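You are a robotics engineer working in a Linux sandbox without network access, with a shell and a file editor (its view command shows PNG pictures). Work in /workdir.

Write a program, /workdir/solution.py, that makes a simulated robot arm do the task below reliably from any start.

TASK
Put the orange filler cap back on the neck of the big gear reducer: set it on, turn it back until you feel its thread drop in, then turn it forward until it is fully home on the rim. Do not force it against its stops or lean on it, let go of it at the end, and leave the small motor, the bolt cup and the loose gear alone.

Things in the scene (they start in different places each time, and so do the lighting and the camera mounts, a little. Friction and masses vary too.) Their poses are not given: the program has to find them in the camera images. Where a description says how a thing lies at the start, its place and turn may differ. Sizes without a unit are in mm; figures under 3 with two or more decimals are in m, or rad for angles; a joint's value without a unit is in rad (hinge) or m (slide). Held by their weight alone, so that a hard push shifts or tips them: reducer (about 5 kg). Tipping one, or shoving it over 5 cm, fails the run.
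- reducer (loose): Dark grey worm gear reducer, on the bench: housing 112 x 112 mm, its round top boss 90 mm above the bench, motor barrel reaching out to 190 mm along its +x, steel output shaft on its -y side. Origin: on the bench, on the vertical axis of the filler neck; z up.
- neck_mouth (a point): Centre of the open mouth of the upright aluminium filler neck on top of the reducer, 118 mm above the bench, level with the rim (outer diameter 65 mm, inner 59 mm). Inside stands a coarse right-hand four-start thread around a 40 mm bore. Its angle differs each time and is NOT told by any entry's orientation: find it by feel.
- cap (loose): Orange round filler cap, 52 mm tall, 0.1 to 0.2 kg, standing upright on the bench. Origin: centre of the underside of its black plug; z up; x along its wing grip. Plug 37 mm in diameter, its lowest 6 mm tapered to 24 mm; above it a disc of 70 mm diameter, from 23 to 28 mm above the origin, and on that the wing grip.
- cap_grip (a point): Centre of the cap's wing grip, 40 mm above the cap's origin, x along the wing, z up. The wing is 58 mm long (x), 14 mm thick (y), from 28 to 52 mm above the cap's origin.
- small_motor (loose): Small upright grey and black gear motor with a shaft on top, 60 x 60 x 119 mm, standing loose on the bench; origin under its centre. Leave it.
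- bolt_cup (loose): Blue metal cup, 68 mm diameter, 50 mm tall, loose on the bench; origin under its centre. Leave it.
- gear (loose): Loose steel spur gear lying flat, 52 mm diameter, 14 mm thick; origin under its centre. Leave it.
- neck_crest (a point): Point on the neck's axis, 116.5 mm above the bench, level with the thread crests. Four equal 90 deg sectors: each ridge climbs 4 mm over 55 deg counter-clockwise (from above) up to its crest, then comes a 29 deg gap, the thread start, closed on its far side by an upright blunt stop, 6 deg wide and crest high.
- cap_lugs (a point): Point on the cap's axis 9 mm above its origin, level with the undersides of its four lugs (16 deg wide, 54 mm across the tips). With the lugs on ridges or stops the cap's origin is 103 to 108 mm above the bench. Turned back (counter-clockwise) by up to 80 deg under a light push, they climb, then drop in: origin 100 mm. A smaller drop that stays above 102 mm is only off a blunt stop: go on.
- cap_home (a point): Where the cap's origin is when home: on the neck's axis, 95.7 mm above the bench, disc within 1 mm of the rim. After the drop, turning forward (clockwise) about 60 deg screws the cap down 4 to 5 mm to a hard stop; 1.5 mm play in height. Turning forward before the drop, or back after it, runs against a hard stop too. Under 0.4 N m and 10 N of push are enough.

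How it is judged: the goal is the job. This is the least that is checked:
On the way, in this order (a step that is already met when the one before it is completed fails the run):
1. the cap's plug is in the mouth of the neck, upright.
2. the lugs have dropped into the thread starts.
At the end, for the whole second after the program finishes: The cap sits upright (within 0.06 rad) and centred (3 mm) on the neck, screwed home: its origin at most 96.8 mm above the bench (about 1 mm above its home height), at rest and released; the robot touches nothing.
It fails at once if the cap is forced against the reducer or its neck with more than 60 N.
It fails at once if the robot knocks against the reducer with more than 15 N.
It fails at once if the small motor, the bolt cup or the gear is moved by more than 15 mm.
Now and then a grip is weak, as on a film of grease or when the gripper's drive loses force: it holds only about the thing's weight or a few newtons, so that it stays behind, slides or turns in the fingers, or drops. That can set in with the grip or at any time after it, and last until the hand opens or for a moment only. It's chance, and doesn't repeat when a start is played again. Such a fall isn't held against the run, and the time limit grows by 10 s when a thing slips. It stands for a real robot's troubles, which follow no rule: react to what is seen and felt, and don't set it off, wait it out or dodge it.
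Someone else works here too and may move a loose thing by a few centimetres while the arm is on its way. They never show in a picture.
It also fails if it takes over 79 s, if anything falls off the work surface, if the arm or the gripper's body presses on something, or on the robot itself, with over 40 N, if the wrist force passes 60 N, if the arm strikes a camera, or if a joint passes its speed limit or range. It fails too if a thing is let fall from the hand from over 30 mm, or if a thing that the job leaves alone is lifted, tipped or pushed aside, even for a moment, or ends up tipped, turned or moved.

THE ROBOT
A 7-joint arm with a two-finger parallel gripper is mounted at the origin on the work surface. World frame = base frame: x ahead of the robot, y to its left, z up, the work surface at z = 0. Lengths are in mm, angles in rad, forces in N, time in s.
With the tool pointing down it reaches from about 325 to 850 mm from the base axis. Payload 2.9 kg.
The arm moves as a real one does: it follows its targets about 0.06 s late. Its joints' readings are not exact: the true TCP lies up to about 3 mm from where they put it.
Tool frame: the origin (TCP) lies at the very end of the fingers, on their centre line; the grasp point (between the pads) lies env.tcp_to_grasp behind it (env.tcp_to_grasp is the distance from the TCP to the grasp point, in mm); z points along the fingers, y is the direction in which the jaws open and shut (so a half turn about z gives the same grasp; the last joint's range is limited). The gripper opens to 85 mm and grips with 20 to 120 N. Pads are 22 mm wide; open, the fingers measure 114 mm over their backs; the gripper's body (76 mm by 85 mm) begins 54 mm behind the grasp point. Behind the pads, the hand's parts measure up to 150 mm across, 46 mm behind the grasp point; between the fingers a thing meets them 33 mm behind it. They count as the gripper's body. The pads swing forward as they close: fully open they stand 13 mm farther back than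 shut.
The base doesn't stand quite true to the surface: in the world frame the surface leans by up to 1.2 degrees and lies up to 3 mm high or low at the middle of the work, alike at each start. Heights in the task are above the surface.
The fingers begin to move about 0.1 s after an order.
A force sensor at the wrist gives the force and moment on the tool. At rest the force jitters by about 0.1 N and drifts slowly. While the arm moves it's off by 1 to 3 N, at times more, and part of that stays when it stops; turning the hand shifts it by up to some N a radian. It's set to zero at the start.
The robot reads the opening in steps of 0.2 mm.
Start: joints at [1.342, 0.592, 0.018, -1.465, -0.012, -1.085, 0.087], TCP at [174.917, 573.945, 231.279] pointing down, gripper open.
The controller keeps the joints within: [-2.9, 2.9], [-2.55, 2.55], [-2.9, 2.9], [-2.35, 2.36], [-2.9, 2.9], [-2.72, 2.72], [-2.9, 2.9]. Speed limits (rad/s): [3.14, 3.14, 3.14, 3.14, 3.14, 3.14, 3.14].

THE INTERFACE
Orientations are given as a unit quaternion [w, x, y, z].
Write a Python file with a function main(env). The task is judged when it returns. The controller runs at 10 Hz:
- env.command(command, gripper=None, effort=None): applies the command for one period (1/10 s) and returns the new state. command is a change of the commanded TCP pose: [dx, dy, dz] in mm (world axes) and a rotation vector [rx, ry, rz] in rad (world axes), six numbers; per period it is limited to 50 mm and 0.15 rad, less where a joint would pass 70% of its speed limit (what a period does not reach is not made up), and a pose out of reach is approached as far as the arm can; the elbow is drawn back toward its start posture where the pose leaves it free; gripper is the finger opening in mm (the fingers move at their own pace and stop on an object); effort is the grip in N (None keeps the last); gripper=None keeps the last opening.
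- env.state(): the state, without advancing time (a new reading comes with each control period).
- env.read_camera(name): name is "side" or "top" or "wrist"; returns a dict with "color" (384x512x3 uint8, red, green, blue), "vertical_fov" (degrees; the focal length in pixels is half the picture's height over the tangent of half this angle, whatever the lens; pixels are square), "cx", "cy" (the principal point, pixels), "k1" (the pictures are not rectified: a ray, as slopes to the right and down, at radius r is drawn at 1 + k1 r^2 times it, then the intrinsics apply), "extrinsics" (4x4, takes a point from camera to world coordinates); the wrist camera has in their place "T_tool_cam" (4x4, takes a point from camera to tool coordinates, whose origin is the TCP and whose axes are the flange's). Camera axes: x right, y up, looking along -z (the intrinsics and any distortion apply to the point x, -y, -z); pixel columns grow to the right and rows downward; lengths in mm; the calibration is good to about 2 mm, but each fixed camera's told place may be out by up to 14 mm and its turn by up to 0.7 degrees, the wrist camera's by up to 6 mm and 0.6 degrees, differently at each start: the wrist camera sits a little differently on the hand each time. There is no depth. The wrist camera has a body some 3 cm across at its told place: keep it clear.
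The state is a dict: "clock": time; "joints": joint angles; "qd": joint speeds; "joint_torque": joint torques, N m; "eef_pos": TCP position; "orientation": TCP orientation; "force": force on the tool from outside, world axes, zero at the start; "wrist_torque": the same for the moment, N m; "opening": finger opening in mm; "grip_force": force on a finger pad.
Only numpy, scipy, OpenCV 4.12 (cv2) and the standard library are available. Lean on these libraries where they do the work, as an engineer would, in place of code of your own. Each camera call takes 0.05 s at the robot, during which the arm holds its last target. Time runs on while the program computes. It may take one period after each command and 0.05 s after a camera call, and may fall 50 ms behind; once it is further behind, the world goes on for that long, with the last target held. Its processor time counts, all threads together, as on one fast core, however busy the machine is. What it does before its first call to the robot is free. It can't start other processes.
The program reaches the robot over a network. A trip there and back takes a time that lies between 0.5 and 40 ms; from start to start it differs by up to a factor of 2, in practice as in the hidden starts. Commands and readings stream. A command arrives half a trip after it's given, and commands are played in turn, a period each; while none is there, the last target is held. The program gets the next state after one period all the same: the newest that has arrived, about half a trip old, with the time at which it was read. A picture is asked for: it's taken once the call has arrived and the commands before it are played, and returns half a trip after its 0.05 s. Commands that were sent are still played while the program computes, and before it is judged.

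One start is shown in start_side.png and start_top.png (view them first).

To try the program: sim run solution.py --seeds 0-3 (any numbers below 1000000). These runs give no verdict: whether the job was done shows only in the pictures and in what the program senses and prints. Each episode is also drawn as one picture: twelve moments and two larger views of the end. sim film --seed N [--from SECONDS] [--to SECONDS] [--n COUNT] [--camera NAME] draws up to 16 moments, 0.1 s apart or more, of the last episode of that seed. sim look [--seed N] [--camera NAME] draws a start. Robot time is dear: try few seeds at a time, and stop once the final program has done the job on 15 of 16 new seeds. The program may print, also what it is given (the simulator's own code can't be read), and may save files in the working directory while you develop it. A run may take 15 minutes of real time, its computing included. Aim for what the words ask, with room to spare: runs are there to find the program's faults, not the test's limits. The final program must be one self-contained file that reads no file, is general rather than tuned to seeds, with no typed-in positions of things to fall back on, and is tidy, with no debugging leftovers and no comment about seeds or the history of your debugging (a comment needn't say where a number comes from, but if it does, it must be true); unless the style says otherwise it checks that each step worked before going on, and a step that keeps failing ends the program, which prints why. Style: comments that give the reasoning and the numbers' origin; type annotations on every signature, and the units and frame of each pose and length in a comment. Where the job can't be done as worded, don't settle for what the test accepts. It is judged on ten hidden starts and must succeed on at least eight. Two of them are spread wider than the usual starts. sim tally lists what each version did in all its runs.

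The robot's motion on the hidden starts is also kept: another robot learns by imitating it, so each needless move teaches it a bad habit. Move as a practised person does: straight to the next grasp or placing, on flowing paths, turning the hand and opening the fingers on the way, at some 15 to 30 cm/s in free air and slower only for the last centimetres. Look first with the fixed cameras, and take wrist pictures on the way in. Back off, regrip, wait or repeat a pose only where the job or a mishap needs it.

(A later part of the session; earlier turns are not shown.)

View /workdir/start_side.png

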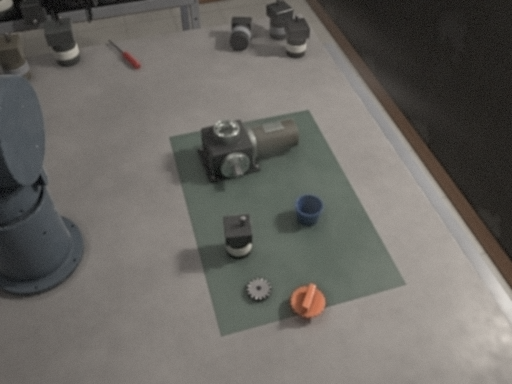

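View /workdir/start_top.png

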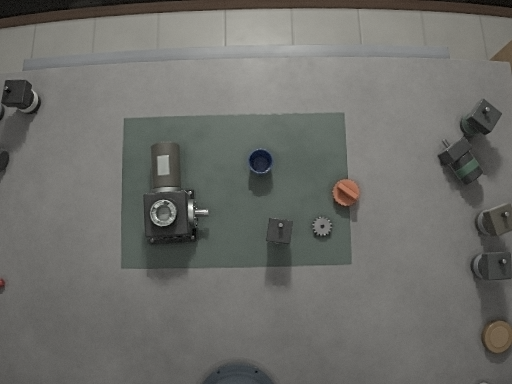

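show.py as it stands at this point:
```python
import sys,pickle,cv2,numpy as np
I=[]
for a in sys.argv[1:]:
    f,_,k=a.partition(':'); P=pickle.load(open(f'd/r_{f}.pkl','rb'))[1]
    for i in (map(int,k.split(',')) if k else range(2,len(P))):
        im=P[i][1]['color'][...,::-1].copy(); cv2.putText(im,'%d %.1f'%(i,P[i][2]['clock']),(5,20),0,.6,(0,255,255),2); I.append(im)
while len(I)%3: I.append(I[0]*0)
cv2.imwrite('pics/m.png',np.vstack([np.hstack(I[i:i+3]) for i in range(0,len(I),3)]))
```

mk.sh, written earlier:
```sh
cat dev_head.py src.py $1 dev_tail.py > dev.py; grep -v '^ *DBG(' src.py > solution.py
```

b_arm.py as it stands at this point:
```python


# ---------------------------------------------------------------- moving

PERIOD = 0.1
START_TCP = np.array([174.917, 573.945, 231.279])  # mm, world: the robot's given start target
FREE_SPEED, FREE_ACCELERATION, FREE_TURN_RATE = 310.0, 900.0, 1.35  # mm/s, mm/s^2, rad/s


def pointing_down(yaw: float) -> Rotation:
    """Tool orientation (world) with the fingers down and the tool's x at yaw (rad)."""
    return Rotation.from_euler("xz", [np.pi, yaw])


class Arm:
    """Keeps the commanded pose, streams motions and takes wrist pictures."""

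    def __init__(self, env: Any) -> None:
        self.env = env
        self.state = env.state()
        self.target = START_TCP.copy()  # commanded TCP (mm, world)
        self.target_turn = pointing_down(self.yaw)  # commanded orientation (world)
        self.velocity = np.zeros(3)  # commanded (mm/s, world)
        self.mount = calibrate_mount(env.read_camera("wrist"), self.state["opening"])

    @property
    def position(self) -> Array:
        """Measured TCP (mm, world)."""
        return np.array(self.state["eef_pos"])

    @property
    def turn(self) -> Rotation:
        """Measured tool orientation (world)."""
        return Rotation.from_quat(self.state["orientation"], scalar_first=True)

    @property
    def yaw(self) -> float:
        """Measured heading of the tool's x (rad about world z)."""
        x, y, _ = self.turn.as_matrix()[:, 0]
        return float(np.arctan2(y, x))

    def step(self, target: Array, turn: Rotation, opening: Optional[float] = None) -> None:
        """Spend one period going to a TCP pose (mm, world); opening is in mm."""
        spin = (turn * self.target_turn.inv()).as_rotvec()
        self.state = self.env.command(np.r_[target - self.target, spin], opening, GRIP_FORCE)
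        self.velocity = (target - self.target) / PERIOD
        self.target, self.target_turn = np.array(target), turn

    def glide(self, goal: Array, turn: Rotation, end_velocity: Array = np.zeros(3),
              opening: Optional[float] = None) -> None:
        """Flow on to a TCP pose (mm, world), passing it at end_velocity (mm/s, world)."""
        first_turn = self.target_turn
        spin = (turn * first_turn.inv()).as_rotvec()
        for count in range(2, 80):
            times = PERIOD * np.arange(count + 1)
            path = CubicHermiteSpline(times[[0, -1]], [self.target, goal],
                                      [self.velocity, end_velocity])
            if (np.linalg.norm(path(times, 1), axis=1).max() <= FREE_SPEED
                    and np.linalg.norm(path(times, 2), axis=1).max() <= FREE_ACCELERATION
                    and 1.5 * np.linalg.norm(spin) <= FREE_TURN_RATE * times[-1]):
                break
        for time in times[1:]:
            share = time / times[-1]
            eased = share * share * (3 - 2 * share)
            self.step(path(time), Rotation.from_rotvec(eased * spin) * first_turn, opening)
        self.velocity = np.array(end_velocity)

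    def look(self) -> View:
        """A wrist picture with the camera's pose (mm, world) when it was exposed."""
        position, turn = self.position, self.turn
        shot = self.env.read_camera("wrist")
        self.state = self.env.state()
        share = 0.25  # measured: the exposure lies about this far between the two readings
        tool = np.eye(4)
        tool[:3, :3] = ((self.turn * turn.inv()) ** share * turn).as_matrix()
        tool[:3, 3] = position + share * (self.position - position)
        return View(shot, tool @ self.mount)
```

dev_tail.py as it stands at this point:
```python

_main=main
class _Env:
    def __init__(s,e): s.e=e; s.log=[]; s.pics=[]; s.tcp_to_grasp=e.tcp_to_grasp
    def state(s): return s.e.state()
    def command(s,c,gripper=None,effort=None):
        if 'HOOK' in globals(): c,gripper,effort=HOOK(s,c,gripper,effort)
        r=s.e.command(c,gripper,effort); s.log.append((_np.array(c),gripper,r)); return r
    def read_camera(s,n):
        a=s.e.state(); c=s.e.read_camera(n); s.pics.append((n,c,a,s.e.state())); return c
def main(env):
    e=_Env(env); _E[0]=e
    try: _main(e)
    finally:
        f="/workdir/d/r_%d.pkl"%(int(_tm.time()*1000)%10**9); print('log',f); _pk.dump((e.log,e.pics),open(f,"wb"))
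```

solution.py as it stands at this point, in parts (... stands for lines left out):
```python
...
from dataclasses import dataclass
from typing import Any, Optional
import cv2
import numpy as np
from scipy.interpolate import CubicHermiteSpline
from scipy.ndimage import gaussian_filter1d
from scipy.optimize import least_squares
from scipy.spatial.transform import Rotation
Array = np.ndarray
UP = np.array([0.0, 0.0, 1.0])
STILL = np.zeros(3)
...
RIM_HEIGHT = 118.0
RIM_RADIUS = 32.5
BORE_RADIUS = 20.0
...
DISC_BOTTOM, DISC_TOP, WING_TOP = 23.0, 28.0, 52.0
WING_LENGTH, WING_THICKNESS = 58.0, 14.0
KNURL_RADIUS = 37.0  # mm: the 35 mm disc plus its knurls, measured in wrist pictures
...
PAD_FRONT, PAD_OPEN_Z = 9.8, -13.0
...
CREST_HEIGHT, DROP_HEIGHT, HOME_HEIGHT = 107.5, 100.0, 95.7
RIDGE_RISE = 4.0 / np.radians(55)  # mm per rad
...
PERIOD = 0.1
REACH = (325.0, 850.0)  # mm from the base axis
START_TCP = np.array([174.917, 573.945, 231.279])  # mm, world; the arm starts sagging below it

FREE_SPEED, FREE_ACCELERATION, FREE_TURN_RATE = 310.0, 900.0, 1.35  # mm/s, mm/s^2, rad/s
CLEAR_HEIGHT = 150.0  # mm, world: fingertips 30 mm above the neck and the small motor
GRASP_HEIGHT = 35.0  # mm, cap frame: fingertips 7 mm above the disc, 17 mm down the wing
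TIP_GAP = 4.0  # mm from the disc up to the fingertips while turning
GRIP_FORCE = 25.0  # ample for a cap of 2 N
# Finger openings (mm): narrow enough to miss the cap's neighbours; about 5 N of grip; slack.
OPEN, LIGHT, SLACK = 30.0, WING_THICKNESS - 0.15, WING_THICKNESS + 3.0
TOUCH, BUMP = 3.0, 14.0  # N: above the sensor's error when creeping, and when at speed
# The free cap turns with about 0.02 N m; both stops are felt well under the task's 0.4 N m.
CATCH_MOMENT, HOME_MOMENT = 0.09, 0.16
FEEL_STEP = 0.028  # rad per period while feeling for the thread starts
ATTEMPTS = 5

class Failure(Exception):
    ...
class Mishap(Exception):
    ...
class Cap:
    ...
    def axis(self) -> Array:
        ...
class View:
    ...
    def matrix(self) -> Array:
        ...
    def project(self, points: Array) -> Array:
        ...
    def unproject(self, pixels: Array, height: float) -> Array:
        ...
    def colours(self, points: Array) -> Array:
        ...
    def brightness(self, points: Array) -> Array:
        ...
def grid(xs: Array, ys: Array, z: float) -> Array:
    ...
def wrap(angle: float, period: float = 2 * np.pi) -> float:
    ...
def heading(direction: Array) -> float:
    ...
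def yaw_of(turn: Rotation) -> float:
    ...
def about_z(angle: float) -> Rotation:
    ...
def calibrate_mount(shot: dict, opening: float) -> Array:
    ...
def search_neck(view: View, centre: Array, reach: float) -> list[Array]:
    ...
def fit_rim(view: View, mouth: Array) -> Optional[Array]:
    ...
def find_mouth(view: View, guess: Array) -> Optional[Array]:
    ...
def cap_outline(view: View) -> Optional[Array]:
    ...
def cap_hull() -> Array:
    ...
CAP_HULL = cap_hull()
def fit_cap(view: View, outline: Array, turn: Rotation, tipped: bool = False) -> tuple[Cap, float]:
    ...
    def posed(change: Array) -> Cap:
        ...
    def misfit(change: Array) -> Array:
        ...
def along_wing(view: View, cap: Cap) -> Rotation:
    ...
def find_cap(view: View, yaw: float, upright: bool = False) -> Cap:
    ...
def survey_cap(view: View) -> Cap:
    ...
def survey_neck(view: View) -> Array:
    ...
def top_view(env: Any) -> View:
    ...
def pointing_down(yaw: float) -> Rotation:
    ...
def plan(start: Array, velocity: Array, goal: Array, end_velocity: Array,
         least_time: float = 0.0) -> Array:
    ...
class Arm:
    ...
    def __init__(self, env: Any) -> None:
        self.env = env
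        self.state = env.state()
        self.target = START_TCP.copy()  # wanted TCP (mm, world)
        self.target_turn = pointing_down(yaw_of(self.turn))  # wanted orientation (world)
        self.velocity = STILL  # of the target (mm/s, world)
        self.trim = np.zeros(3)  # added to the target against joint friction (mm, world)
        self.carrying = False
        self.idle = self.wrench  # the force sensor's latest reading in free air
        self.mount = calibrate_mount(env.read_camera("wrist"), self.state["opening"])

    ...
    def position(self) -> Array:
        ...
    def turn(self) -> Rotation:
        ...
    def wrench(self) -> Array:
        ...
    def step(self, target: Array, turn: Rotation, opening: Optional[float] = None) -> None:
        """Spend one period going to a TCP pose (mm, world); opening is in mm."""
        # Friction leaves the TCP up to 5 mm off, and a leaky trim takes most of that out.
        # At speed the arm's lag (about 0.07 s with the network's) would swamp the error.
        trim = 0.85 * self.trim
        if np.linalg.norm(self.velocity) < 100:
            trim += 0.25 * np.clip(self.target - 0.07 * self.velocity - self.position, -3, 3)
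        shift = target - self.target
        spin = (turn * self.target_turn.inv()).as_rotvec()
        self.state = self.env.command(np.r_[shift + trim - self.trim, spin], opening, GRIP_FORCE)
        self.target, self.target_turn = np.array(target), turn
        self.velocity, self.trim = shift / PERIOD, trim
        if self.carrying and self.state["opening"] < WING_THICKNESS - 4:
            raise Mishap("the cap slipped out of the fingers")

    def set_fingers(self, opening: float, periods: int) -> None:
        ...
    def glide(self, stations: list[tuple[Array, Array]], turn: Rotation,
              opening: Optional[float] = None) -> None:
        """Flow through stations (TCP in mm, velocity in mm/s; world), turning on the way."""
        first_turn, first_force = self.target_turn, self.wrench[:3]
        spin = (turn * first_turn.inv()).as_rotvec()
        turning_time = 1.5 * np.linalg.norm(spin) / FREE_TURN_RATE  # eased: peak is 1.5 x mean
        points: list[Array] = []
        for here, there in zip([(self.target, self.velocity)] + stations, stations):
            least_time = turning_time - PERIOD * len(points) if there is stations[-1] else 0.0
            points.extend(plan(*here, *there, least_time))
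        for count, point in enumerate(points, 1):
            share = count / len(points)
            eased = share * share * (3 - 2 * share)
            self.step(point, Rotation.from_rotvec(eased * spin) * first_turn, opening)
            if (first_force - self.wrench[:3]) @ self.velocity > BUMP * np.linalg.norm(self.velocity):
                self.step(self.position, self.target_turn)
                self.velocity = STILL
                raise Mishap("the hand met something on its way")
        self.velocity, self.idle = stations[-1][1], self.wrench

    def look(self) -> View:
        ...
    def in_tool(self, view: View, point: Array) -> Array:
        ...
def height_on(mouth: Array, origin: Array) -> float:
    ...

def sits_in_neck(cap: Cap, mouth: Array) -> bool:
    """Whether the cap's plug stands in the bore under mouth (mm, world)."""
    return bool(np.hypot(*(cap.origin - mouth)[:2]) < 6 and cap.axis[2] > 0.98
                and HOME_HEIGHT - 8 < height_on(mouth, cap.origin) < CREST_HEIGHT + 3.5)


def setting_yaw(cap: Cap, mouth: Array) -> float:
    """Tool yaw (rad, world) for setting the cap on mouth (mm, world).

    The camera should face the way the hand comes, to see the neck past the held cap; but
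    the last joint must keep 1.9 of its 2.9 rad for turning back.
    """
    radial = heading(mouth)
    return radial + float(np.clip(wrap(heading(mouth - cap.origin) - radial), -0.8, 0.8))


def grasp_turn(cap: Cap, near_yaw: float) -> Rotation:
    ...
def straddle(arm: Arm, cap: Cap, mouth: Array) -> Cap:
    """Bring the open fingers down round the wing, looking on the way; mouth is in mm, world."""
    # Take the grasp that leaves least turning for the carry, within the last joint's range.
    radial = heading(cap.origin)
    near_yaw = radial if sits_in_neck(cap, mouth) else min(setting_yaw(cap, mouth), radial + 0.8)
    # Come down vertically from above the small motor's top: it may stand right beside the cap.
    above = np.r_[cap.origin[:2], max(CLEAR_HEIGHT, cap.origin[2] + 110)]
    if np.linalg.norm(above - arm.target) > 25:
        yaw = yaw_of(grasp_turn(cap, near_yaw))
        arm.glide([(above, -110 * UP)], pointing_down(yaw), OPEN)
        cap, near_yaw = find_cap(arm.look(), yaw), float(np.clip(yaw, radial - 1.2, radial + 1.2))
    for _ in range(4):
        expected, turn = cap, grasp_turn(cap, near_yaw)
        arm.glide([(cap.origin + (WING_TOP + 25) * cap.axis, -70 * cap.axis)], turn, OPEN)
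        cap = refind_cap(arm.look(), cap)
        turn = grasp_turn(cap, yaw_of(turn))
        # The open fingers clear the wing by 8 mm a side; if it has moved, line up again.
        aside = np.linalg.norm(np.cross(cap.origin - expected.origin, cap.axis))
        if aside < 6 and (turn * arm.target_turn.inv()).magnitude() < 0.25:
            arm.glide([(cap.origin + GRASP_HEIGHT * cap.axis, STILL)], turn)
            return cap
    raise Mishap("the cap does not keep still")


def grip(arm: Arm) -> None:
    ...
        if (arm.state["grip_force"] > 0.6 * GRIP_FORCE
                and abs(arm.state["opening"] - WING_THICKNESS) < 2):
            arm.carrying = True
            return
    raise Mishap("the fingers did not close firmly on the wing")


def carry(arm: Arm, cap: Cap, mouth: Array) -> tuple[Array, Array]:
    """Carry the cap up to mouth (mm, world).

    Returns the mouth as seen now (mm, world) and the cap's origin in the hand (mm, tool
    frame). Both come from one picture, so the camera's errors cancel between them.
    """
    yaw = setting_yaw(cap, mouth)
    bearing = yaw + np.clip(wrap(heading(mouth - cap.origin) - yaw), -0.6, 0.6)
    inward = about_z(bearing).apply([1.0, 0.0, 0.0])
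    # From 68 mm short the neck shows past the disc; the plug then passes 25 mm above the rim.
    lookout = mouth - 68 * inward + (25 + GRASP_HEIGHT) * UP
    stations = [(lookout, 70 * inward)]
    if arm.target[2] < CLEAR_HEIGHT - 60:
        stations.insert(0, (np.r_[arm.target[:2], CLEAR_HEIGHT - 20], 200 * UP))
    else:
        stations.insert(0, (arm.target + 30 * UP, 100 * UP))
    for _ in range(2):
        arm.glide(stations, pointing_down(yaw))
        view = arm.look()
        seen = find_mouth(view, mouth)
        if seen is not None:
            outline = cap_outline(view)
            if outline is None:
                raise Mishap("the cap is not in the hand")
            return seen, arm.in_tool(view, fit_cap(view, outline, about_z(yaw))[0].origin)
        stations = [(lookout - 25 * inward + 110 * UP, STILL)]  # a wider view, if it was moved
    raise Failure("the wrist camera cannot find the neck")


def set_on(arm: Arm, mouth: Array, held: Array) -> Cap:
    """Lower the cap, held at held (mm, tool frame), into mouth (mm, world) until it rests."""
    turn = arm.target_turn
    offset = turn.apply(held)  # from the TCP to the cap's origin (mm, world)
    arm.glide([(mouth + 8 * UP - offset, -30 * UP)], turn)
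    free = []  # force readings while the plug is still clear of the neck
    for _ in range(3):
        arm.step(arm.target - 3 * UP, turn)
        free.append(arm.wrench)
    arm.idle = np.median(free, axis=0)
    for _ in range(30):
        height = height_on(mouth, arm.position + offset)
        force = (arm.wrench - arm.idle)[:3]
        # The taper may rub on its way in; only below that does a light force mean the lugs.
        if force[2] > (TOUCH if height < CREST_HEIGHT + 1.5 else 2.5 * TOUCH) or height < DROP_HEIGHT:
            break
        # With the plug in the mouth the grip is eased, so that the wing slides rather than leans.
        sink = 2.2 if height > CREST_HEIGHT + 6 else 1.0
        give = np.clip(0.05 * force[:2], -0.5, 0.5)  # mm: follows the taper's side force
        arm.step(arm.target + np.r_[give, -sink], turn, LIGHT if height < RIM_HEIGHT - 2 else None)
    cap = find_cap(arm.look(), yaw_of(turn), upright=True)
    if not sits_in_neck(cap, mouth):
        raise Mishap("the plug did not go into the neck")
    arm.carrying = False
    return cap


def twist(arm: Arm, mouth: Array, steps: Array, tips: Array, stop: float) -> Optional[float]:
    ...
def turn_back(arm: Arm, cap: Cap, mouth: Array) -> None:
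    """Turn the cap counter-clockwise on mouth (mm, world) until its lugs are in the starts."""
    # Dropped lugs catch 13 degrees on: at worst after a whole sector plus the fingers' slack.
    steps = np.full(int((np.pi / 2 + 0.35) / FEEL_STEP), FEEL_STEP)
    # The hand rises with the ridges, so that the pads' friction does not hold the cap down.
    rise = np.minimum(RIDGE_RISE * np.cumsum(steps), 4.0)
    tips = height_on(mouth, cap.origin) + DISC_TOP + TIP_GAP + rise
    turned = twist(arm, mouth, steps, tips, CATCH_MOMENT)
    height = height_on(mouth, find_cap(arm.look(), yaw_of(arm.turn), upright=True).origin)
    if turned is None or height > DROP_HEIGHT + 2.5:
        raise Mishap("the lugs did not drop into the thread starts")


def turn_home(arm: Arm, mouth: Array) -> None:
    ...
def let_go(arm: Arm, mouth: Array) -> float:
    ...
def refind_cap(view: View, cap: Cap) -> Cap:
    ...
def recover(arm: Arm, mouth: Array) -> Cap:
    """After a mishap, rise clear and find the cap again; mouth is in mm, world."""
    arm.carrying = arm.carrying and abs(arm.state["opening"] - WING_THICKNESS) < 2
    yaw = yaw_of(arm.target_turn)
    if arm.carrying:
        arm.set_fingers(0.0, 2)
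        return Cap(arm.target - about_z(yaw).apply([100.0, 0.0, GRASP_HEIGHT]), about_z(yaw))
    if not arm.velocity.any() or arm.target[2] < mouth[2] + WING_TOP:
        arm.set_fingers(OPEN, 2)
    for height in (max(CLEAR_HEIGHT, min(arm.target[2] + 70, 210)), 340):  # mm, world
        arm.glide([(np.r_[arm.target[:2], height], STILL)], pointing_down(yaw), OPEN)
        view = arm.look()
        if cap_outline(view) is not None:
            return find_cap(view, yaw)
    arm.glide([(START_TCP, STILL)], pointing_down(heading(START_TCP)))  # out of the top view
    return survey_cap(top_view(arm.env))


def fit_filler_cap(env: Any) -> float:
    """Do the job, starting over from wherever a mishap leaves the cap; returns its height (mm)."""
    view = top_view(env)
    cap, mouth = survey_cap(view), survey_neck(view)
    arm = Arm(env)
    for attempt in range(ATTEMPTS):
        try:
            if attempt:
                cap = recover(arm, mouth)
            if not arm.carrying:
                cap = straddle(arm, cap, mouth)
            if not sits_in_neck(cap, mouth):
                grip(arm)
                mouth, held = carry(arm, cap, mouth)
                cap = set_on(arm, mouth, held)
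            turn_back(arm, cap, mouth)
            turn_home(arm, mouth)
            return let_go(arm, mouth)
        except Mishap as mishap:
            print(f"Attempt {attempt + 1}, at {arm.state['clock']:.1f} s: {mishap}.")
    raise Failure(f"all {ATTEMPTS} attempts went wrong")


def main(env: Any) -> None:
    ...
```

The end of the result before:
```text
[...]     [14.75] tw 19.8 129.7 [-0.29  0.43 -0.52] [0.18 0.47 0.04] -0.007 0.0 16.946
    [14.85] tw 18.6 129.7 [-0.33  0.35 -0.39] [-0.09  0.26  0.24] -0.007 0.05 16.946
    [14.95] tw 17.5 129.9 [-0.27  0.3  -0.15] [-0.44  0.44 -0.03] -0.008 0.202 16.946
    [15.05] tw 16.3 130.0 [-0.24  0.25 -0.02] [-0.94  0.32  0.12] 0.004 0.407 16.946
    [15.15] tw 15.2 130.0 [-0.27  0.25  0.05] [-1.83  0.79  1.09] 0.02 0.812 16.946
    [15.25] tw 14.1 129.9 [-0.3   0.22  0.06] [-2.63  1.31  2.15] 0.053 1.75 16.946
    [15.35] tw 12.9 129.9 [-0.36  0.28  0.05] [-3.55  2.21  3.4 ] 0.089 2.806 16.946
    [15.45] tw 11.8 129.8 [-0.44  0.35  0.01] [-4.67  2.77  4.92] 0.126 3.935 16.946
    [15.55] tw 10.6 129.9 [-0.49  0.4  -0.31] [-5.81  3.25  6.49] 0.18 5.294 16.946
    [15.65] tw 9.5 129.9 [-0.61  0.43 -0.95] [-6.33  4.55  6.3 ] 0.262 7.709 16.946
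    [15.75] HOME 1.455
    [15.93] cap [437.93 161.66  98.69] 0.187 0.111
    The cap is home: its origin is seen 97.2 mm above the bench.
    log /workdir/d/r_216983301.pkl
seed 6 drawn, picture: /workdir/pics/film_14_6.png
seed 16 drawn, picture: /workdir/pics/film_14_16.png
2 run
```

```bash
cd /workdir; python3 - <<'E'
s=open('src.py').read()
def R(a,b):
    global s
    assert a in s,a; s=s.replace(a,b)
R("first_turn, first_force = self.target_turn, self.wrench[:3]","first_turn = self.target_turn")
R("            if (first_force - self.wrench[:3]) @ self.velocity >","            if (self.idle - self.wrench)[:3] @ self.velocity >")
R("    arm.carrying = False\n    return cap","    arm.carrying = False\n    return cap")
R("    turned = twist(arm, mouth, steps, tips, CATCH","    arm.step(arm.target + UP, arm.target_turn, SLACK)  # the fingers answer a period late\n    turned = twist(arm, mouth, steps, tips, CATCH")
R("WING_THICKNESS - 0.15","WING_THICKNESS - 0.1")
R('''def setting_yaw(cap: Cap, mouth: Array) -> float:
    """Tool yaw (rad, world) for setting the cap on mouth (mm, world).''','''def setting_yaw(start: Array, mouth: Array) -> float:
    """Tool yaw (rad, world) for setting the cap on mouth, coming from start (both mm, world).''')
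R("wrap(heading(mouth - cap.origin) - radial)","wrap(heading(mouth - start) - radial)")
R("    near_yaw = radial if sits_in_neck(cap, mouth) else min(setting_yaw(cap, mouth), radial + 0.8)\n",
"    near_yaw = min(setting_yaw(cap.origin, mouth), radial + 0.8)\n    if sits_in_neck(cap, mouth):\n        near_yaw = radial - 0.6  # room to turn 1.9 rad back and 1.5 rad forward\n")
R("def carry(arm: Arm, cap: Cap, mouth","def carry(arm: Arm, mouth")
R('''    yaw = setting_yaw(cap, mouth)
    bearing = yaw + np.clip(wrap(heading(mouth - cap.origin) - yaw), -0.6, 0.6)''','''    yaw = setting_yaw(arm.target, mouth)
    bearing = yaw + np.clip(wrap(heading(mouth - arm.target) - yaw), -0.6, 0.6)''')
R('''    stations = [(lookout, 70 * inward)]
    if arm.target[2] < CLEAR_HEIGHT - 60:
        stations.insert(0, (np.r_[arm.target[:2], CLEAR_HEIGHT - 20], 200 * UP))
    else:
        stations.insert(0, (arm.target + 30 * UP, 100 * UP))
''','''    lift = max(CLEAR_HEIGHT - 20 - arm.target[2], 25)  # mm straight up, past any neighbour
    stations = [(arm.target + lift * UP, 2 * lift * UP), (lookout, 70 * inward)]
''')
R('''    arm.carrying = arm.carrying and abs(arm.state["opening"] - WING_THICKNESS) < 2
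''','')
R('''    if arm.carrying:
        arm.set_fingers(0.0, 2)
        return Cap(arm.target - about_z(yaw).apply([100.0, 0.0, GRASP_HEIGHT]), about_z(yaw))
''','')
R('''            raise Mishap("the cap slipped out''','''            self.carrying = False
            raise Mishap("the cap slipped out''')
R('''            if attempt:
                cap = recover(arm, mouth)
            if not arm.carrying:
                cap = straddle(arm, cap, mouth)
''','''            if not arm.carrying:
                cap = straddle(arm, recover(arm, mouth) if attempt else cap, mouth)
''')
R("carry(arm, cap, mouth)","carry(arm, mouth)")
R('''                raise Mishap("the cap is not in the hand")''','''                arm.carrying = False
                raise Mishap("the cap is not in the hand")''')
open('src.py','w').write(s)
E
cat > dev_head.py <<'E'
import pickle as _pk, time as _tm, numpy as _np
_np.set_printoptions(precision=2,suppress=True,linewidth=220)
_E=[None]; _T=[]; _PK={'set':[0,0,0],'tw':[0,0,0]}
def DBG(*a):
    t=' '.join(['[%.2f]'%_E[0].state()['clock']]+[str(round(float(x),3) if isinstance(x,(float,_np.floating)) else x) for x in a]); _T.append(t)
    if a[0]=='set': _PK['set']=_np.maximum(_PK['set'],[_np.hypot(*a[3][:2]),a[3][2],0]); _PK['h']=round(a[1],1)
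    elif a[0].startswith('tw'): _PK['tw']=_np.maximum(_PK['tw'],[_np.hypot(*a[2][:2]),abs(a[2][2]),abs(a[3])])
    else: print(t)
E
sed -i "s/print('log',f); _pk.dump((e.log,e.pics)/print('log',f,_PK); _pk.dump((e.log,e.pics,_T)/" dev_tail.py
cat > probe.py <<'E'
_lg=let_go
def let_go(arm,mouth):
    h=_lg(arm,mouth)
    # development only: look at the disc and rim from the side
    R=Rotation.from_euler('z',heading(mouth)+np.pi/2)*Rotation.from_euler('y',1.08)*Rotation.from_euler('x',np.pi)
    arm.glide([(mouth+R.apply([0,0,-85.])+15*UP,STILL)],R,80); arm.set_fingers(80,2); arm.look()
    return h
E
sh mk.sh probe.py; sim run dev.py --seeds 16,40;  sh mk.sh; sim run dev.py --seeds 11,48,51,49,24,56
```

```text
seed 16: ran (20.26 s)
  peaks (forces smoothed over 0.04 s; joint_speed as a share of its limit): {'wrist_N': 9.14, 'joint_speed': 0.31}; upsets: ['cap was moved 20 mm at 3.5 s']
  printed:
    [4.53] cap [ 583.58 -204.28    1.43] -0.795 0.134
    [5.22] recap [ 583.86 -204.44    0.93] -0.792 0.088
    [8.30] rim [437.71 160.94 119.5 ] 90 90
    [9.30] held [ 1.32  0.15 33.2 ] [-0.07 -0.01 -1.19 -0.01 -0.01 -0.01]
    [10.19] cap [438.08 161.53 108.  ] 1.153 0.161
    [12.28] cap [436.85 161.96 102.57] 1.614 0.153
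    [12.28] BACK 0.504 101.071
    [15.57] HOME 1.435
    [15.76] cap [437.82 161.7   98.58] 0.176 0.102
    The cap is home: its origin is seen 97.1 mm above the bench.
    log /workdir/d/r_217269087.pkl {'set': array([1.14, 4.56, 0.  ]), 'tw': array([5.59, 7.46, 0.28]), 'h': 106.3}
seed 40: ran (22.3 s)
  peaks (forces smoothed over 0.04 s; joint_speed as a share of its limit): {'wrist_N': 22.0, 'joint_speed': 0.32}
  printed:
    [4.02] cap [576.16 -89.24  -0.57] 2.039 0.187
    [4.59] recap [576.65 -89.17  -0.17] 2.064 0.118
    [7.37] rim [536.94 167.48 120.35] 90 88
    [8.37] held [-0.86 -0.02 33.22] [-0.04  0.2  -1.46  0.04  0.01  0.  ]
    [9.24] cap [537.03 167.27 109.62] 0.996 0.124
    [14.93] cap [537.96 166.87 102.83] 2.6 0.132
    [14.93] BACK 1.512 100.478
    [18.32] HOME 1.455
    [18.51] cap [537.7  166.13  97.66] 1.114 0.094
    The cap is home: its origin is seen 95.3 mm above the bench.
    log /workdir/d/r_217275032.pkl {'set': array([0.76, 4.29, 0.  ]), 'tw': array([ 3.62, 20.61,  0.26]), 'h': 106.3}
seed 16 drawn, picture: /workdir/pics/film_16_16.png
seed 40 drawn, picture: /workdir/pics/film_16_40.png
2 run
seed 11: ran (17.49 s, 0.05 s of it while the program computed)
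  peaks (forces smoothed over 0.04 s; joint_speed as a share of its limit): {'wrist_N': 24.52, 'joint_speed': 0.32}
  printed:
    [4.08] cap [701.21 -19.17   2.06] 2.354 0.326
    [4.65] recap [700.88 -19.67   0.78] 2.295 0.292
    [7.72] rim [443.8   39.66 117.98] 90 90
    [8.72] held [-0.46  0.41 33.93] [-0.26  0.27 -1.3   0.01  0.02  0.  ]
    [9.70] cap [444.17  39.79 107.78] 0.806 0.169
    [11.88] cap [443.6   38.45  99.68] 1.344 0.137
    [11.88] BACK 0.532 99.701
    [15.28] HOME 1.455
    [15.47] cap [444.18  39.31  96.52] 0.012 0.131
    The cap is home: its origin is seen 96.5 mm above the bench.
    log /workdir/d/r_217306209.pkl {'set': array([ 2.01, 12.35,  0.  ]), 'tw': array([ 3.42, 26.43,  0.31]), 'h': 105.7}
seed 48: ran (17.75 s)
  peaks (forces smoothed over 0.04 s; joint_speed as a share of its limit): {'wrist_N': 10.34, 'joint_speed': 0.28}; upsets: ['cap was moved 16 mm at 3.4 s']
  printed:
    [4.49] cap [ 606.76 -180.77   -0.26] -0.855 0.155
    [5.07] recap [ 606.54 -180.21    0.03] -0.838 0.148
    [8.43] rim [490.26 261.84 120.06] 90 88
    [9.43] held [-0.82 -0.27 34.12] [ 0.16 -0.08 -1.61 -0.01  0.   -0.  ]
    [10.40] cap [490.72 262.52 108.87] 1.143 0.174
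    [12.17] cap [490.31 260.71 101.26] 1.525 0.147
    [12.17] BACK 0.42 99.201
    [15.57] HOME 1.455
    [15.73] cap [489.46 262.02  98.22] 0.211 0.145
    The cap is home: its origin is seen 96.2 mm above the bench.
    log /workdir/d/r_217304089.pkl {'set': array([0.93, 6.13, 0.  ]), 'tw': array([3.26, 6.94, 0.3 ]), 'h': 105.4}
seed 51: ran (16.52 s)
  peaks (forces smoothed over 0.04 s; joint_speed as a share of its limit): {'wrist_N': 15.4, 'joint_speed': 0.34}
  printed:
    [3.91] cap [542.79 -89.14  -1.98] 1.978 0.181
    [4.48] recap [543.95 -88.84  -0.74] 1.974 0.121
    [6.96] rim [588.36  70.99 120.07] 90 87
    [7.86] held [-1.04 -0.32 32.78] [ 0.21  0.56 -0.99  0.01 -0.02  0.  ]
    [8.64] cap [588.55  70.84 109.24] 0.825 0.122
    [10.92] cap [588.59  70.31 102.87] 1.365 0.177
    [10.92] BACK 0.56 100.804
    [14.32] HOME 1.455
    [14.49] cap [589.36  71.6   98.53] 0.112 0.096
    The cap is home: its origin is seen 96.5 mm above the bench.
    log /workdir/d/r_217302487.pkl {'set': array([1.25, 5.86, 0.  ]), 'tw': array([ 4.62, 17.92,  0.22]), 'h': 106.3}
seed 49: ran (18.39 s, 0.06 s of it while the program computed)
  peaks (forces smoothed over 0.04 s; joint_speed as a share of its limit): {'wrist_N': 16.71, 'joint_speed': 0.31}; upsets: ['cap was moved 26 mm at 3.7 s']
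  printed:
    [4.28] cap [707.15 -19.23   3.33] 2.306 0.291
    [4.95] recap [707.65 -19.7    1.11] 2.308 0.24
    [7.92] rim [462.12  45.   119.3 ] 90 77
    [8.93] held [-1.31 -0.03 33.22] [ 0.01  0.67 -1.09  0.02  0.01 -0.  ]
    [9.90] cap [463.2   45.28 107.82] 0.832 0.136
    [12.78] cap [462.19  43.98 100.91] 1.53 0.15
    [12.78] BACK 0.728 99.615
    [16.18] HOME 1.455
    [16.37] cap [462.96  44.81  97.32] 0.179 0.125
    The cap is home: its origin is seen 96.0 mm above the bench.
    log /workdir/d/r_217308118.pkl {'set': array([0.7 , 4.06, 0.  ]), 'tw': array([ 5.13, 18.35,  0.27]), 'h': 105.4}
seed 24: ran (19.34 s)
  peaks (forces smoothed over 0.04 s; joint_speed as a share of its limit): {'wrist_N': 10.1, 'joint_speed': 0.24}; upsets: ['cap was moved 35 mm at 4.1 s']
  printed:
    [5.12] cap [ 582.79 -362.38   -1.98] 0.438 0.095
    [5.81] recap [ 583.44 -361.77   -1.51] 0.375 0.094
    [9.89] rim [505.81 205.18 120.53] 82 81
    [10.79] held [-2.6  -0.28 33.31] [ 0.07  0.18 -1.53 -0.   -0.   -0.  ]
    [11.67] cap [504.1  204.61 109.48] 1.103 0.148
    [13.74] cap [505.62 204.47 101.21] 1.624 0.109
    [13.74] BACK 0.504 98.676
    [17.14] HOME 1.455
    [17.32] cap [505.76 204.81  97.66] 0.246 0.1
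    The cap is home: its origin is seen 95.1 mm above the bench.
    log /workdir/d/r_217329175.pkl {'set': array([ 1.24, 11.42,  0.  ]), 'tw': array([2.17, 2.74, 0.23]), 'h': 105.4}
seed 56: ran (18.27 s)
  peaks (forces smoothed over 0.04 s; joint_speed as a share of its limit): {'wrist_N': 8.19, 'joint_speed': 0.31}
  printed:
    [3.70] cap [541.3  -29.43   7.56] -0.654 0.313
    [4.28] recap [540.97 -28.38   5.83] -0.648 0.33
    [6.54] rim [650.36  46.85 119.7 ] 90 90
    [7.44] held [-0.57 -0.4  36.95] [-0.05  0.21 -1.16  0.02 -0.01  0.01]
    [8.32] cap [649.92  46.   108.13] 0.42 0.1
    [12.68] cap [649.78  46.12 102.79] 1.604 0.107
    [12.68] BACK 1.148 101.085
    [16.08] HOME 1.455
    [16.26] cap [647.85  45.97  99.14] 0.223 0.115
    The cap is home: its origin is seen 97.4 mm above the bench.
    log /workdir/d/r_217330719.pkl {'set': array([2.91, 3.35, 0.  ]), 'tw': array([4.43, 5.33, 0.29]), 'h': 106.2}
seed 11 drawn, picture: /workdir/pics/film_22_11.png
seed 24 drawn, picture: /workdir/pics/film_22_24.png
seed 48 drawn, picture: /workdir/pics/film_22_48.png
seed 49 drawn, picture: /workdir/pics/film_22_49.png
seed 51 drawn, picture: /workdir/pics/film_22_51.png
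seed 56 drawn, picture: /workdir/pics/film_22_56.png
6 run
```

```bash
cd /workdir; cat > tr.py <<'E'
import sys,pickle
T=pickle.load(open(f'd/r_{sys.argv[1]}.pkl','rb'))[2]
for t in T:
    if float(sys.argv[2])<=float(t[1:t.index(']')])<=float(sys.argv[3]): print(t)
print()
E
python3 tr.py 217275032 9.0 15; python3 tr.py 217306209 9.4 12; python3 tr.py 217302487 8.5 11; python3 tr.py 217308118 9.8 12.8; python3 show.py 217269087:-1,-2 217275032:-1 217330719:2,3,-1
```

View /workdir/pics/m.png

```text
[9.07] set 107.033 [-0.1  -0.2   0.63] [-0.11 -0.52  0.17] 3.947
[9.17] set 106.306 [ 0.02 -0.21  0.91] [-0.75 -0.09  4.29] 4.33
[9.24] cap [537.03 167.27 109.62] 0.996 0.124
[9.44] tw 64.3 137.9 [ 0.   0.4 -1.5] [-0.13 -0.13  1.18] -0.011 0.0 16.946
[9.54] tw 65.9 136.4 [-0.99 -0.38 -3.06] [-2.2   1.44 17.4 ] -0.105 8.12 16.946
[9.64] tw 67.5 136.5 [-0.45 -0.77 -4.54] [-3.04  0.66 20.61] -0.154 10.511 16.946
[9.74] tw 69.1 137.0 [-0.06 -0.78 -5.51] [ 0.43 -0.62  2.36] -0.017 0.96 16.946
[9.84] tw 70.7 138.7 [ 0.48  0.14 -3.94] [ 0.11 -0.77  1.67] 0.0 0.005 16.946
[9.94] tw 72.3 141.4 [ 1.36  0.65 -1.25] [ 0.18 -0.18  1.13] -0.006 0.0 16.946
[10.04] tw 73.9 143.5 [1.62 0.77 0.95] [ 0.72 -0.41  0.77] -0.004 0.0 16.946
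[10.14] tw 75.5 144.4 [1.   0.47 1.85] [ 0.77 -0.37 -0.13] -0.005 0.127 16.946
[10.24] tw 77.1 144.1 [-0.22  0.04  1.55] [ 0.77 -0.19  0.91] -0.002 0.171 16.946
[10.34] tw 78.7 143.5 [-1.05 -0.34  0.88] [1.09 0.06 0.8 ] -0.012 0.54 16.946
[10.44] tw 80.3 143.1 [-1.05 -0.25  0.53] [1.38 1.58 1.66] -0.017 1.089 16.946
[10.54] tw 81.9 142.7 [-1.21 -0.32  0.09] [0.71 0.8  0.6 ] -0.017 0.736 16.946
[10.64] tw 83.5 142.3 [-1.49 -0.72 -0.3 ] [ 0.79  0.   -0.6 ] 0.001 0.0 16.946
[10.74] tw 85.2 142.4 [-1.21 -0.74 -0.23] [ 0.05 -0.01 -0.17] -0.003 0.009 16.946
[10.84] tw 86.8 142.7 [-0.76 -0.36 -0.01] [-0.22 -0.14 -0.41] -0.006 0.095 16.946
[10.94] tw 88.4 142.8 [-0.57 -0.21  0.1 ] [ 0.1  -0.28 -0.26] -0.011 0.347 16.946
[11.04] tw 90.0 142.8 [-0.03 -0.09  0.09] [-0.97 -0.63  0.36] -0.012 0.42 16.946
[11.14] tw 91.6 142.9 [0.52 0.22 0.1 ] [-0.21 -0.32  0.59] -0.019 0.616 16.946
[11.24] tw 93.2 142.9 [0.55 0.22 0.1 ] [-0.43 -0.18  0.56] -0.016 0.762 16.946
[11.34] tw 94.8 143.0 [0.48 0.15 0.1 ] [-0.17  0.13  1.26] -0.018 0.895 16.946
[11.44] tw 96.4 143.1 [0.36 0.08 0.13] [-0.48  0.02  1.6 ] -0.025 1.041 16.946
[11.54] tw 98.0 143.1 [0.28 0.11 0.13] [-0.04 -0.09  1.72] -0.024 1.293 16.946
[11.64] tw 99.6 143.1 [0.21 0.02 0.06] [-0.33 -0.13  2.61] -0.035 1.58 16.946
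[11.74] tw 101.2 143.2 [ 0.14 -0.03  0.05] [-0.07 -0.56  3.12] -0.042 1.874 16.946
[11.84] tw 102.8 143.2 [ 0.1  -0.03 -0.  ] [ 0.01 -0.33  3.11] -0.036 1.971 16.946
[11.94] tw 104.4 143.3 [ 0.08 -0.03 -0.03] [-0.58 -0.36  3.84] -0.039 2.085 16.946
[12.04] tw 106.0 143.3 [-0.04  0.   -0.23] [ 0.21 -0.2   3.45] -0.04 2.035 16.946
[12.14] tw 107.6 143.5 [-0.06  0.03 -0.22] [ 0.04 -0.08  3.05] -0.025 1.83 16.946
[12.24] tw 109.2 143.6 [-0.06  0.   -0.17] [-0.06 -0.06  2.1 ] -0.017 1.728 16.946
[12.34] tw 110.8 143.7 [-0.04  0.01 -0.11] [0.37 0.1  1.58] -0.018 1.768 16.946
[12.44] tw 112.4 143.8 [-0.05 -0.   -0.08] [-0.08 -0.29  1.36] -0.007 1.784 16.946
[12.54] tw 114.0 143.9 [ 0.01 -0.01 -0.03] [-0.    0.08  0.77] -0.009 1.802 16.946
[12.64] tw 115.6 144.0 [-0.02 -0.03 -0.01] [-0.08  0.16  0.77] -0.008 1.852 16.946
[12.74] tw 117.2 144.1 [ 0.02 -0.01  0.02] [-0.14  0.19  1.06] -0.017 2.012 16.946
[12.84] tw 118.8 144.2 [ 0.03 -0.06  0.11] [-0.02 -0.08  1.23] -0.02 2.235 16.946
[12.94] tw 120.4 144.2 [ 0.01 -0.05  0.19] [-0.11  0.06  1.63] -0.02 2.555 16.946
[13.04] tw 122.1 144.2 [-0.05 -0.11  0.24] [ 0.  -0.1  2.3] -0.022 2.82 16.946
[13.14] tw 123.7 144.2 [-0.07 -0.15  0.27] [-0.55  0.35  2.58] -0.034 2.961 16.946
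[13.24] tw 125.3 144.2 [-0.09 -0.16  0.31] [-0.34  0.14  2.64] -0.026 3.026 16.946
[13.34] tw 126.9 144.2 [-0.18 -0.17  0.26] [-0.22 -0.03  2.53] -0.026 3.165 16.946
[13.44] tw 128.5 144.0 [ 0.   -0.09  0.1 ] [ 0.01 -0.44  0.49] -0.0 2.09 16.946
[13.54] tw 130.1 143.7 [ 0.04  0.09 -0.17] [-0.09 -0.08  0.52] -0.002 2.253 16.946
[13.64] tw 131.7 143.7 [ 0.06  0.12 -0.15] [ 0.09 -0.12  0.54] -0.009 2.344 16.946
[13.74] tw 133.3 143.6 [-0.18  0.08 -0.21] [ 0.16 -0.09 -3.05] 0.036 0.723 16.946
[13.84] tw 134.9 143.3 [-0.66 -0.03 -0.49] [-0.4  -0.03 -4.09] 0.038 0.332 16.946
[13.94] tw 136.5 143.3 [-0.49 -0.04 -0.43] [ 0.09  0.39 -4.  ] 0.053 0.0 16.946
[14.04] tw 138.1 143.6 [-0.   -0.11 -0.05] [ 0.29 -0.04 -4.29] 0.049 0.026 16.946
[14.14] tw 139.7 143.9 [0.49 0.09 0.26] [-0.11 -0.1  -4.3 ] 0.039 0.127 16.946
[14.24] tw 141.3 144.0 [0.51 0.15 0.35] [ 0.51 -0.08 -3.58] 0.03 0.466 16.946
[14.34] tw 142.9 143.7 [-0.31 -0.1   0.08] [ 0.01  0.31 -2.62] 0.027 0.602 16.946
[14.44] tw 144.5 143.7 [ 0.18 -0.03  0.12] [ 0.15  0.08 -1.98] 0.015 1.167 16.946
[14.54] tw 146.1 143.8 [0.39 0.08 0.18] [-0.21  0.13 -0.77] 0.018 1.41 16.946
[14.64] tw 147.7 143.8 [0.38 0.06 0.23] [-0.17  0.    0.44] -0.03 2.507 16.946
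[14.74] tw 149.3 143.9 [0.26 0.06 0.31] [0.18 0.26 1.42] -0.109 5.122 16.946
[14.93] cap [537.96 166.87 102.83] 2.6 0.132
[14.93] BACK 1.512 100.478

[9.43] set 107.355 [-0.01 -0.08  0.95] [-0.05  0.01  0.1 ] 3.902
[9.53] set 106.558 [ 0.1  -0.04  1.16] [-0.23 -0.38  1.7 ] 4.39
[9.62] set 105.704 [ 0.2  -0.19  1.3 ] [-1.87  0.74 12.35] 5.832
[9.70] cap [444.17  39.79 107.78] 0.806 0.169
[9.90] tw 52.8 137.8 [ 0.01  0.07 -2.16] [-0.3  -0.24  3.5 ] -0.005 1.096 16.946
[10.00] tw 54.4 137.3 [ 0.07 -0.48 -2.79] [-1.6   3.02 26.43] -0.157 12.592 16.946
[10.10] tw 56.0 137.5 [ 0.18 -0.96 -4.14] [-0.21  0.69 18.57] -0.146 8.447 16.946
[10.20] tw 57.6 138.2 [-0.24 -0.82 -4.93] [-0.2  -0.47  1.1 ] -0.002 0.0 16.946
[10.30] tw 59.2 140.5 [ 1.01 -0.13 -2.71] [ 0.09 -0.49  1.28] -0.006 0.151 16.946
[10.40] tw 60.8 143.0 [ 1.45  0.27 -0.2 ] [ 0.7  -0.35  0.57] -0.002 0.256 16.946
[10.50] tw 62.4 144.5 [0.42 0.3  1.28] [ 0.69 -0.08 -0.34] -0.004 0.327 16.946
[10.60] tw 64.0 144.8 [-0.41  0.25  1.58] [ 0.47 -0.36  0.36] -0.01 0.316 16.946
[10.70] tw 65.6 144.4 [-1.08  0.08  1.24] [0.33 0.01 1.71] -0.017 0.59 16.946
[10.80] tw 67.2 143.7 [-1.72 -0.07  0.56] [ 0.11 -0.07  0.71] -0.007 0.294 16.946
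[10.90] tw 68.8 143.3 [-1.81 -0.01  0.14] [0.52 0.75 0.8 ] -0.015 0.668 16.946
[11.00] tw 70.4 143.1 [-1.86 -0.18 -0.05] [ 0.15 -0.04  0.31] 0.003 0.0 16.946
[11.10] tw 72.0 143.3 [-1.5  -0.33  0.04] [-0.28 -0.43  0.14] 0.001 0.063 16.946
[11.20] tw 73.6 143.3 [0.16 0.   0.08] [ 0.14 -0.16  0.1 ] -0.005 0.112 16.946
[11.30] tw 75.2 143.4 [0.64 0.06 0.11] [ 0.39 -0.25  0.76] -0.017 0.554 16.946
[11.40] tw 76.8 143.4 [0.67 0.04 0.09] [-0.1  -0.4   1.28] -0.022 0.833 16.946
[11.50] tw 78.4 143.5 [ 0.45 -0.08  0.13] [-0.2  -0.46  1.92] -0.04 1.367 16.946
[11.60] tw 80.0 143.5 [ 0.22 -0.16  0.16] [-0.38 -0.83  2.82] -0.075 2.403 16.946
[11.70] tw 81.6 143.6 [ 0.   -0.24  0.14] [-0.89 -1.03  4.66] -0.144 4.67 16.946
[11.88] cap [443.6   38.45  99.68] 1.344 0.137
[11.88] BACK 0.532 99.701
[11.98] tw 74.7 144.1 [-1.2  -1.5   2.22] [2.11 0.53 0.96] -0.029 1.16 16.946

[8.56] set 106.261 [-0.37 -0.34 -0.14] [-1.24 -0.12  5.86] 4.586
[8.64] cap [588.55  70.84 109.24] 0.825 0.122
[8.84] tw 55.7 137.2 [ 0.19  0.17 -2.11] [-0.07 -0.27  1.81] -0.009 0.0 16.946
[8.94] tw 57.3 136.3 [-0.69 -0.44 -3.11] [-0.89  0.83 17.92] -0.11 8.164 16.946
[9.04] tw 58.9 136.6 [-0.7  -0.77 -4.3 ] [ 0.46 -0.71  4.63] -0.019 1.733 16.946
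[9.14] tw 60.6 137.4 [-0.81 -0.16 -3.95] [ 0.13 -0.17  1.06] 0.002 0.019 16.946
[9.24] tw 62.2 140.0 [ 0.33  0.33 -1.43] [-0.11 -0.54  1.19] -0.013 0.3 16.946
[9.34] tw 63.8 142.2 [1.12 0.32 0.77] [-0.16 -0.49  0.13] -0.006 0.282 16.946
[9.44] tw 65.4 143.2 [0.72 0.18 1.72] [-0.12 -0.17 -0.01] -0.003 0.261 16.946
[9.54] tw 67.0 143.1 [-0.36 -0.07  1.62] [-0.07 -0.12  1.21] -0.008 0.423 16.946
[9.64] tw 68.6 142.7 [-1.07 -0.13  1.14] [0.92 0.54 2.47] -0.026 1.414 16.946
[9.74] tw 70.2 142.3 [-1.04  0.05  0.72] [0.42 0.45 2.74] -0.022 1.305 16.946
[9.84] tw 71.8 141.4 [-0.71 -0.09 -0.23] [ 0.12 -0.43  0.12] 0.008 0.178 16.946
[9.94] tw 73.4 141.3 [-0.34 -0.19 -0.46] [-0.19 -0.25  0.46] 0.001 0.279 16.946
[10.04] tw 75.0 141.5 [-0.02 -0.19 -0.26] [ 0.02 -0.08  0.13] 0.007 0.027 16.946
[10.14] tw 76.6 142.0 [ 0.29 -0.1   0.1 ] [-0.19 -0.27 -0.01] -0.001 0.158 16.946
[10.24] tw 78.2 142.1 [0.25 0.09 0.17] [-0.24  0.08  0.05] 0.002 0.234 16.946
[10.34] tw 79.8 142.1 [0.21 0.07 0.14] [-0.04  0.03  0.21] -0.008 0.385 16.946
[10.44] tw 81.4 142.2 [0.24 0.05 0.13] [-0.03 -0.19  0.53] -0.014 0.666 16.946
[10.54] tw 83.0 142.3 [0.34 0.17 0.15] [0.1  0.54 1.31] -0.041 1.391 16.946
[10.64] tw 84.6 142.3 [0.49 0.22 0.14] [0.97 0.97 1.27] -0.092 3.162 16.946
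[10.74] tw 86.2 142.4 [0.51 0.18 0.13] [1.65 1.18 1.68] -0.222 7.141 16.946
[10.92] cap [588.59  70.31 102.87] 1.365 0.177
[10.92] BACK 0.56 100.804

[9.82] set 105.384 [ 0.17 -0.03  0.98] [-0.52 -0.47  4.06] 4.743
[9.90] cap [463.2   45.28 107.82] 0.832 0.136
[10.10] tw 53.1 136.9 [ 0.72  0.55 -1.71] [ 0.2  -0.26  1.29] -0.006 0.0 16.946
[10.20] tw 54.7 135.5 [-1.38 -0.67 -3.21] [-0.46  1.33 18.35] -0.094 9.251 16.946
[10.30] tw 56.3 135.7 [-1.35 -1.11 -4.56] [ 0.41 -0.38  9.77] -0.05 5.413 16.946
[10.40] tw 57.9 136.8 [-1.08 -0.58 -4.99] [ 0.21 -0.32  0.68] -0.002 0.0 16.946
[10.50] tw 59.5 140.0 [ 1.22  0.03 -1.8 ] [-0.19 -0.56  1.07] -0.005 0.062 16.946
[10.60] tw 61.1 142.4 [2.44 0.4  0.62] [-0.08 -0.55  0.1 ] 0.002 0.224 16.946
[10.70] tw 62.7 143.3 [1.7  0.42 1.55] [ 0.42 -0.68  0.28] 0.002 0.165 16.946
[10.80] tw 64.3 143.1 [0.08 0.2  1.42] [ 0.33 -0.2   1.68] -0.016 0.408 16.946
[10.90] tw 65.9 142.6 [-1.1   0.02  0.9 ] [ 1.21 -0.03  1.57] -0.015 0.896 16.946
[11.00] tw 67.5 142.4 [-1.25  0.04  0.63] [0.96 0.38 3.34] -0.039 1.774 16.946
[11.10] tw 69.1 142.1 [-1.35 -0.13  0.25] [1.1  0.15 3.41] -0.036 1.705 16.946
[11.20] tw 70.7 141.9 [-1.4  -0.21 -0.02] [ 0.47 -0.23  2.97] -0.033 1.608 16.946
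[11.30] tw 72.3 141.9 [-1.35 -0.28 -0.02] [ 0.08 -0.07  3.3 ] -0.031 1.735 16.946
[11.40] tw 73.9 141.8 [-0.71 -0.19 -0.23] [-0.36 -0.04  0.85] -0.002 0.552 16.946
[11.50] tw 75.5 141.8 [-0.02  0.02 -0.25] [-0.32 -0.4   0.88] -0.004 0.532 16.946
[11.60] tw 77.1 141.9 [ 0.29  0.09 -0.19] [ 0.14 -0.23 -0.94] 0.007 0.218 16.946
[11.70] tw 78.8 142.0 [ 0.4   0.09 -0.07] [-0.23  0.14 -0.65] 0.003 0.135 16.946
[11.80] tw 80.4 142.2 [0.34 0.06 0.06] [-0.13 -0.1  -0.41] 0.007 0.098 16.946
[11.90] tw 82.0 142.3 [0.31 0.02 0.11] [ 0.2  -0.41 -0.45] 0.007 0.047 16.946
[12.00] tw 83.6 142.3 [ 0.19 -0.    0.08] [-0.13 -0.08 -0.13] 0.001 0.357 16.946
[12.10] tw 85.2 142.3 [0.19 0.01 0.07] [-0.21 -0.45  0.33] -0.006 0.529 16.946
[12.20] tw 86.8 142.4 [ 0.16 -0.    0.05] [ 0.09 -0.44  0.6 ] 0.001 0.695 16.946
[12.30] tw 88.4 142.4 [ 0.12 -0.01  0.04] [ 0.03 -0.56  0.9 ] -0.007 0.913 16.946
[12.40] tw 90.0 142.5 [0.19 0.07 0.06] [-0.05  0.48  1.5 ] -0.039 1.611 16.946
[12.50] tw 91.6 142.6 [0.34 0.3  0.07] [0.54 1.17 1.49] -0.064 2.704 16.946
[12.60] tw 93.2 142.6 [0.35 0.47 0.05] [0.22 1.95 2.44] -0.162 5.346 16.946
[12.78] cap [462.19  43.98 100.91] 1.53 0.15
[12.78] BACK 0.728 99.615
```

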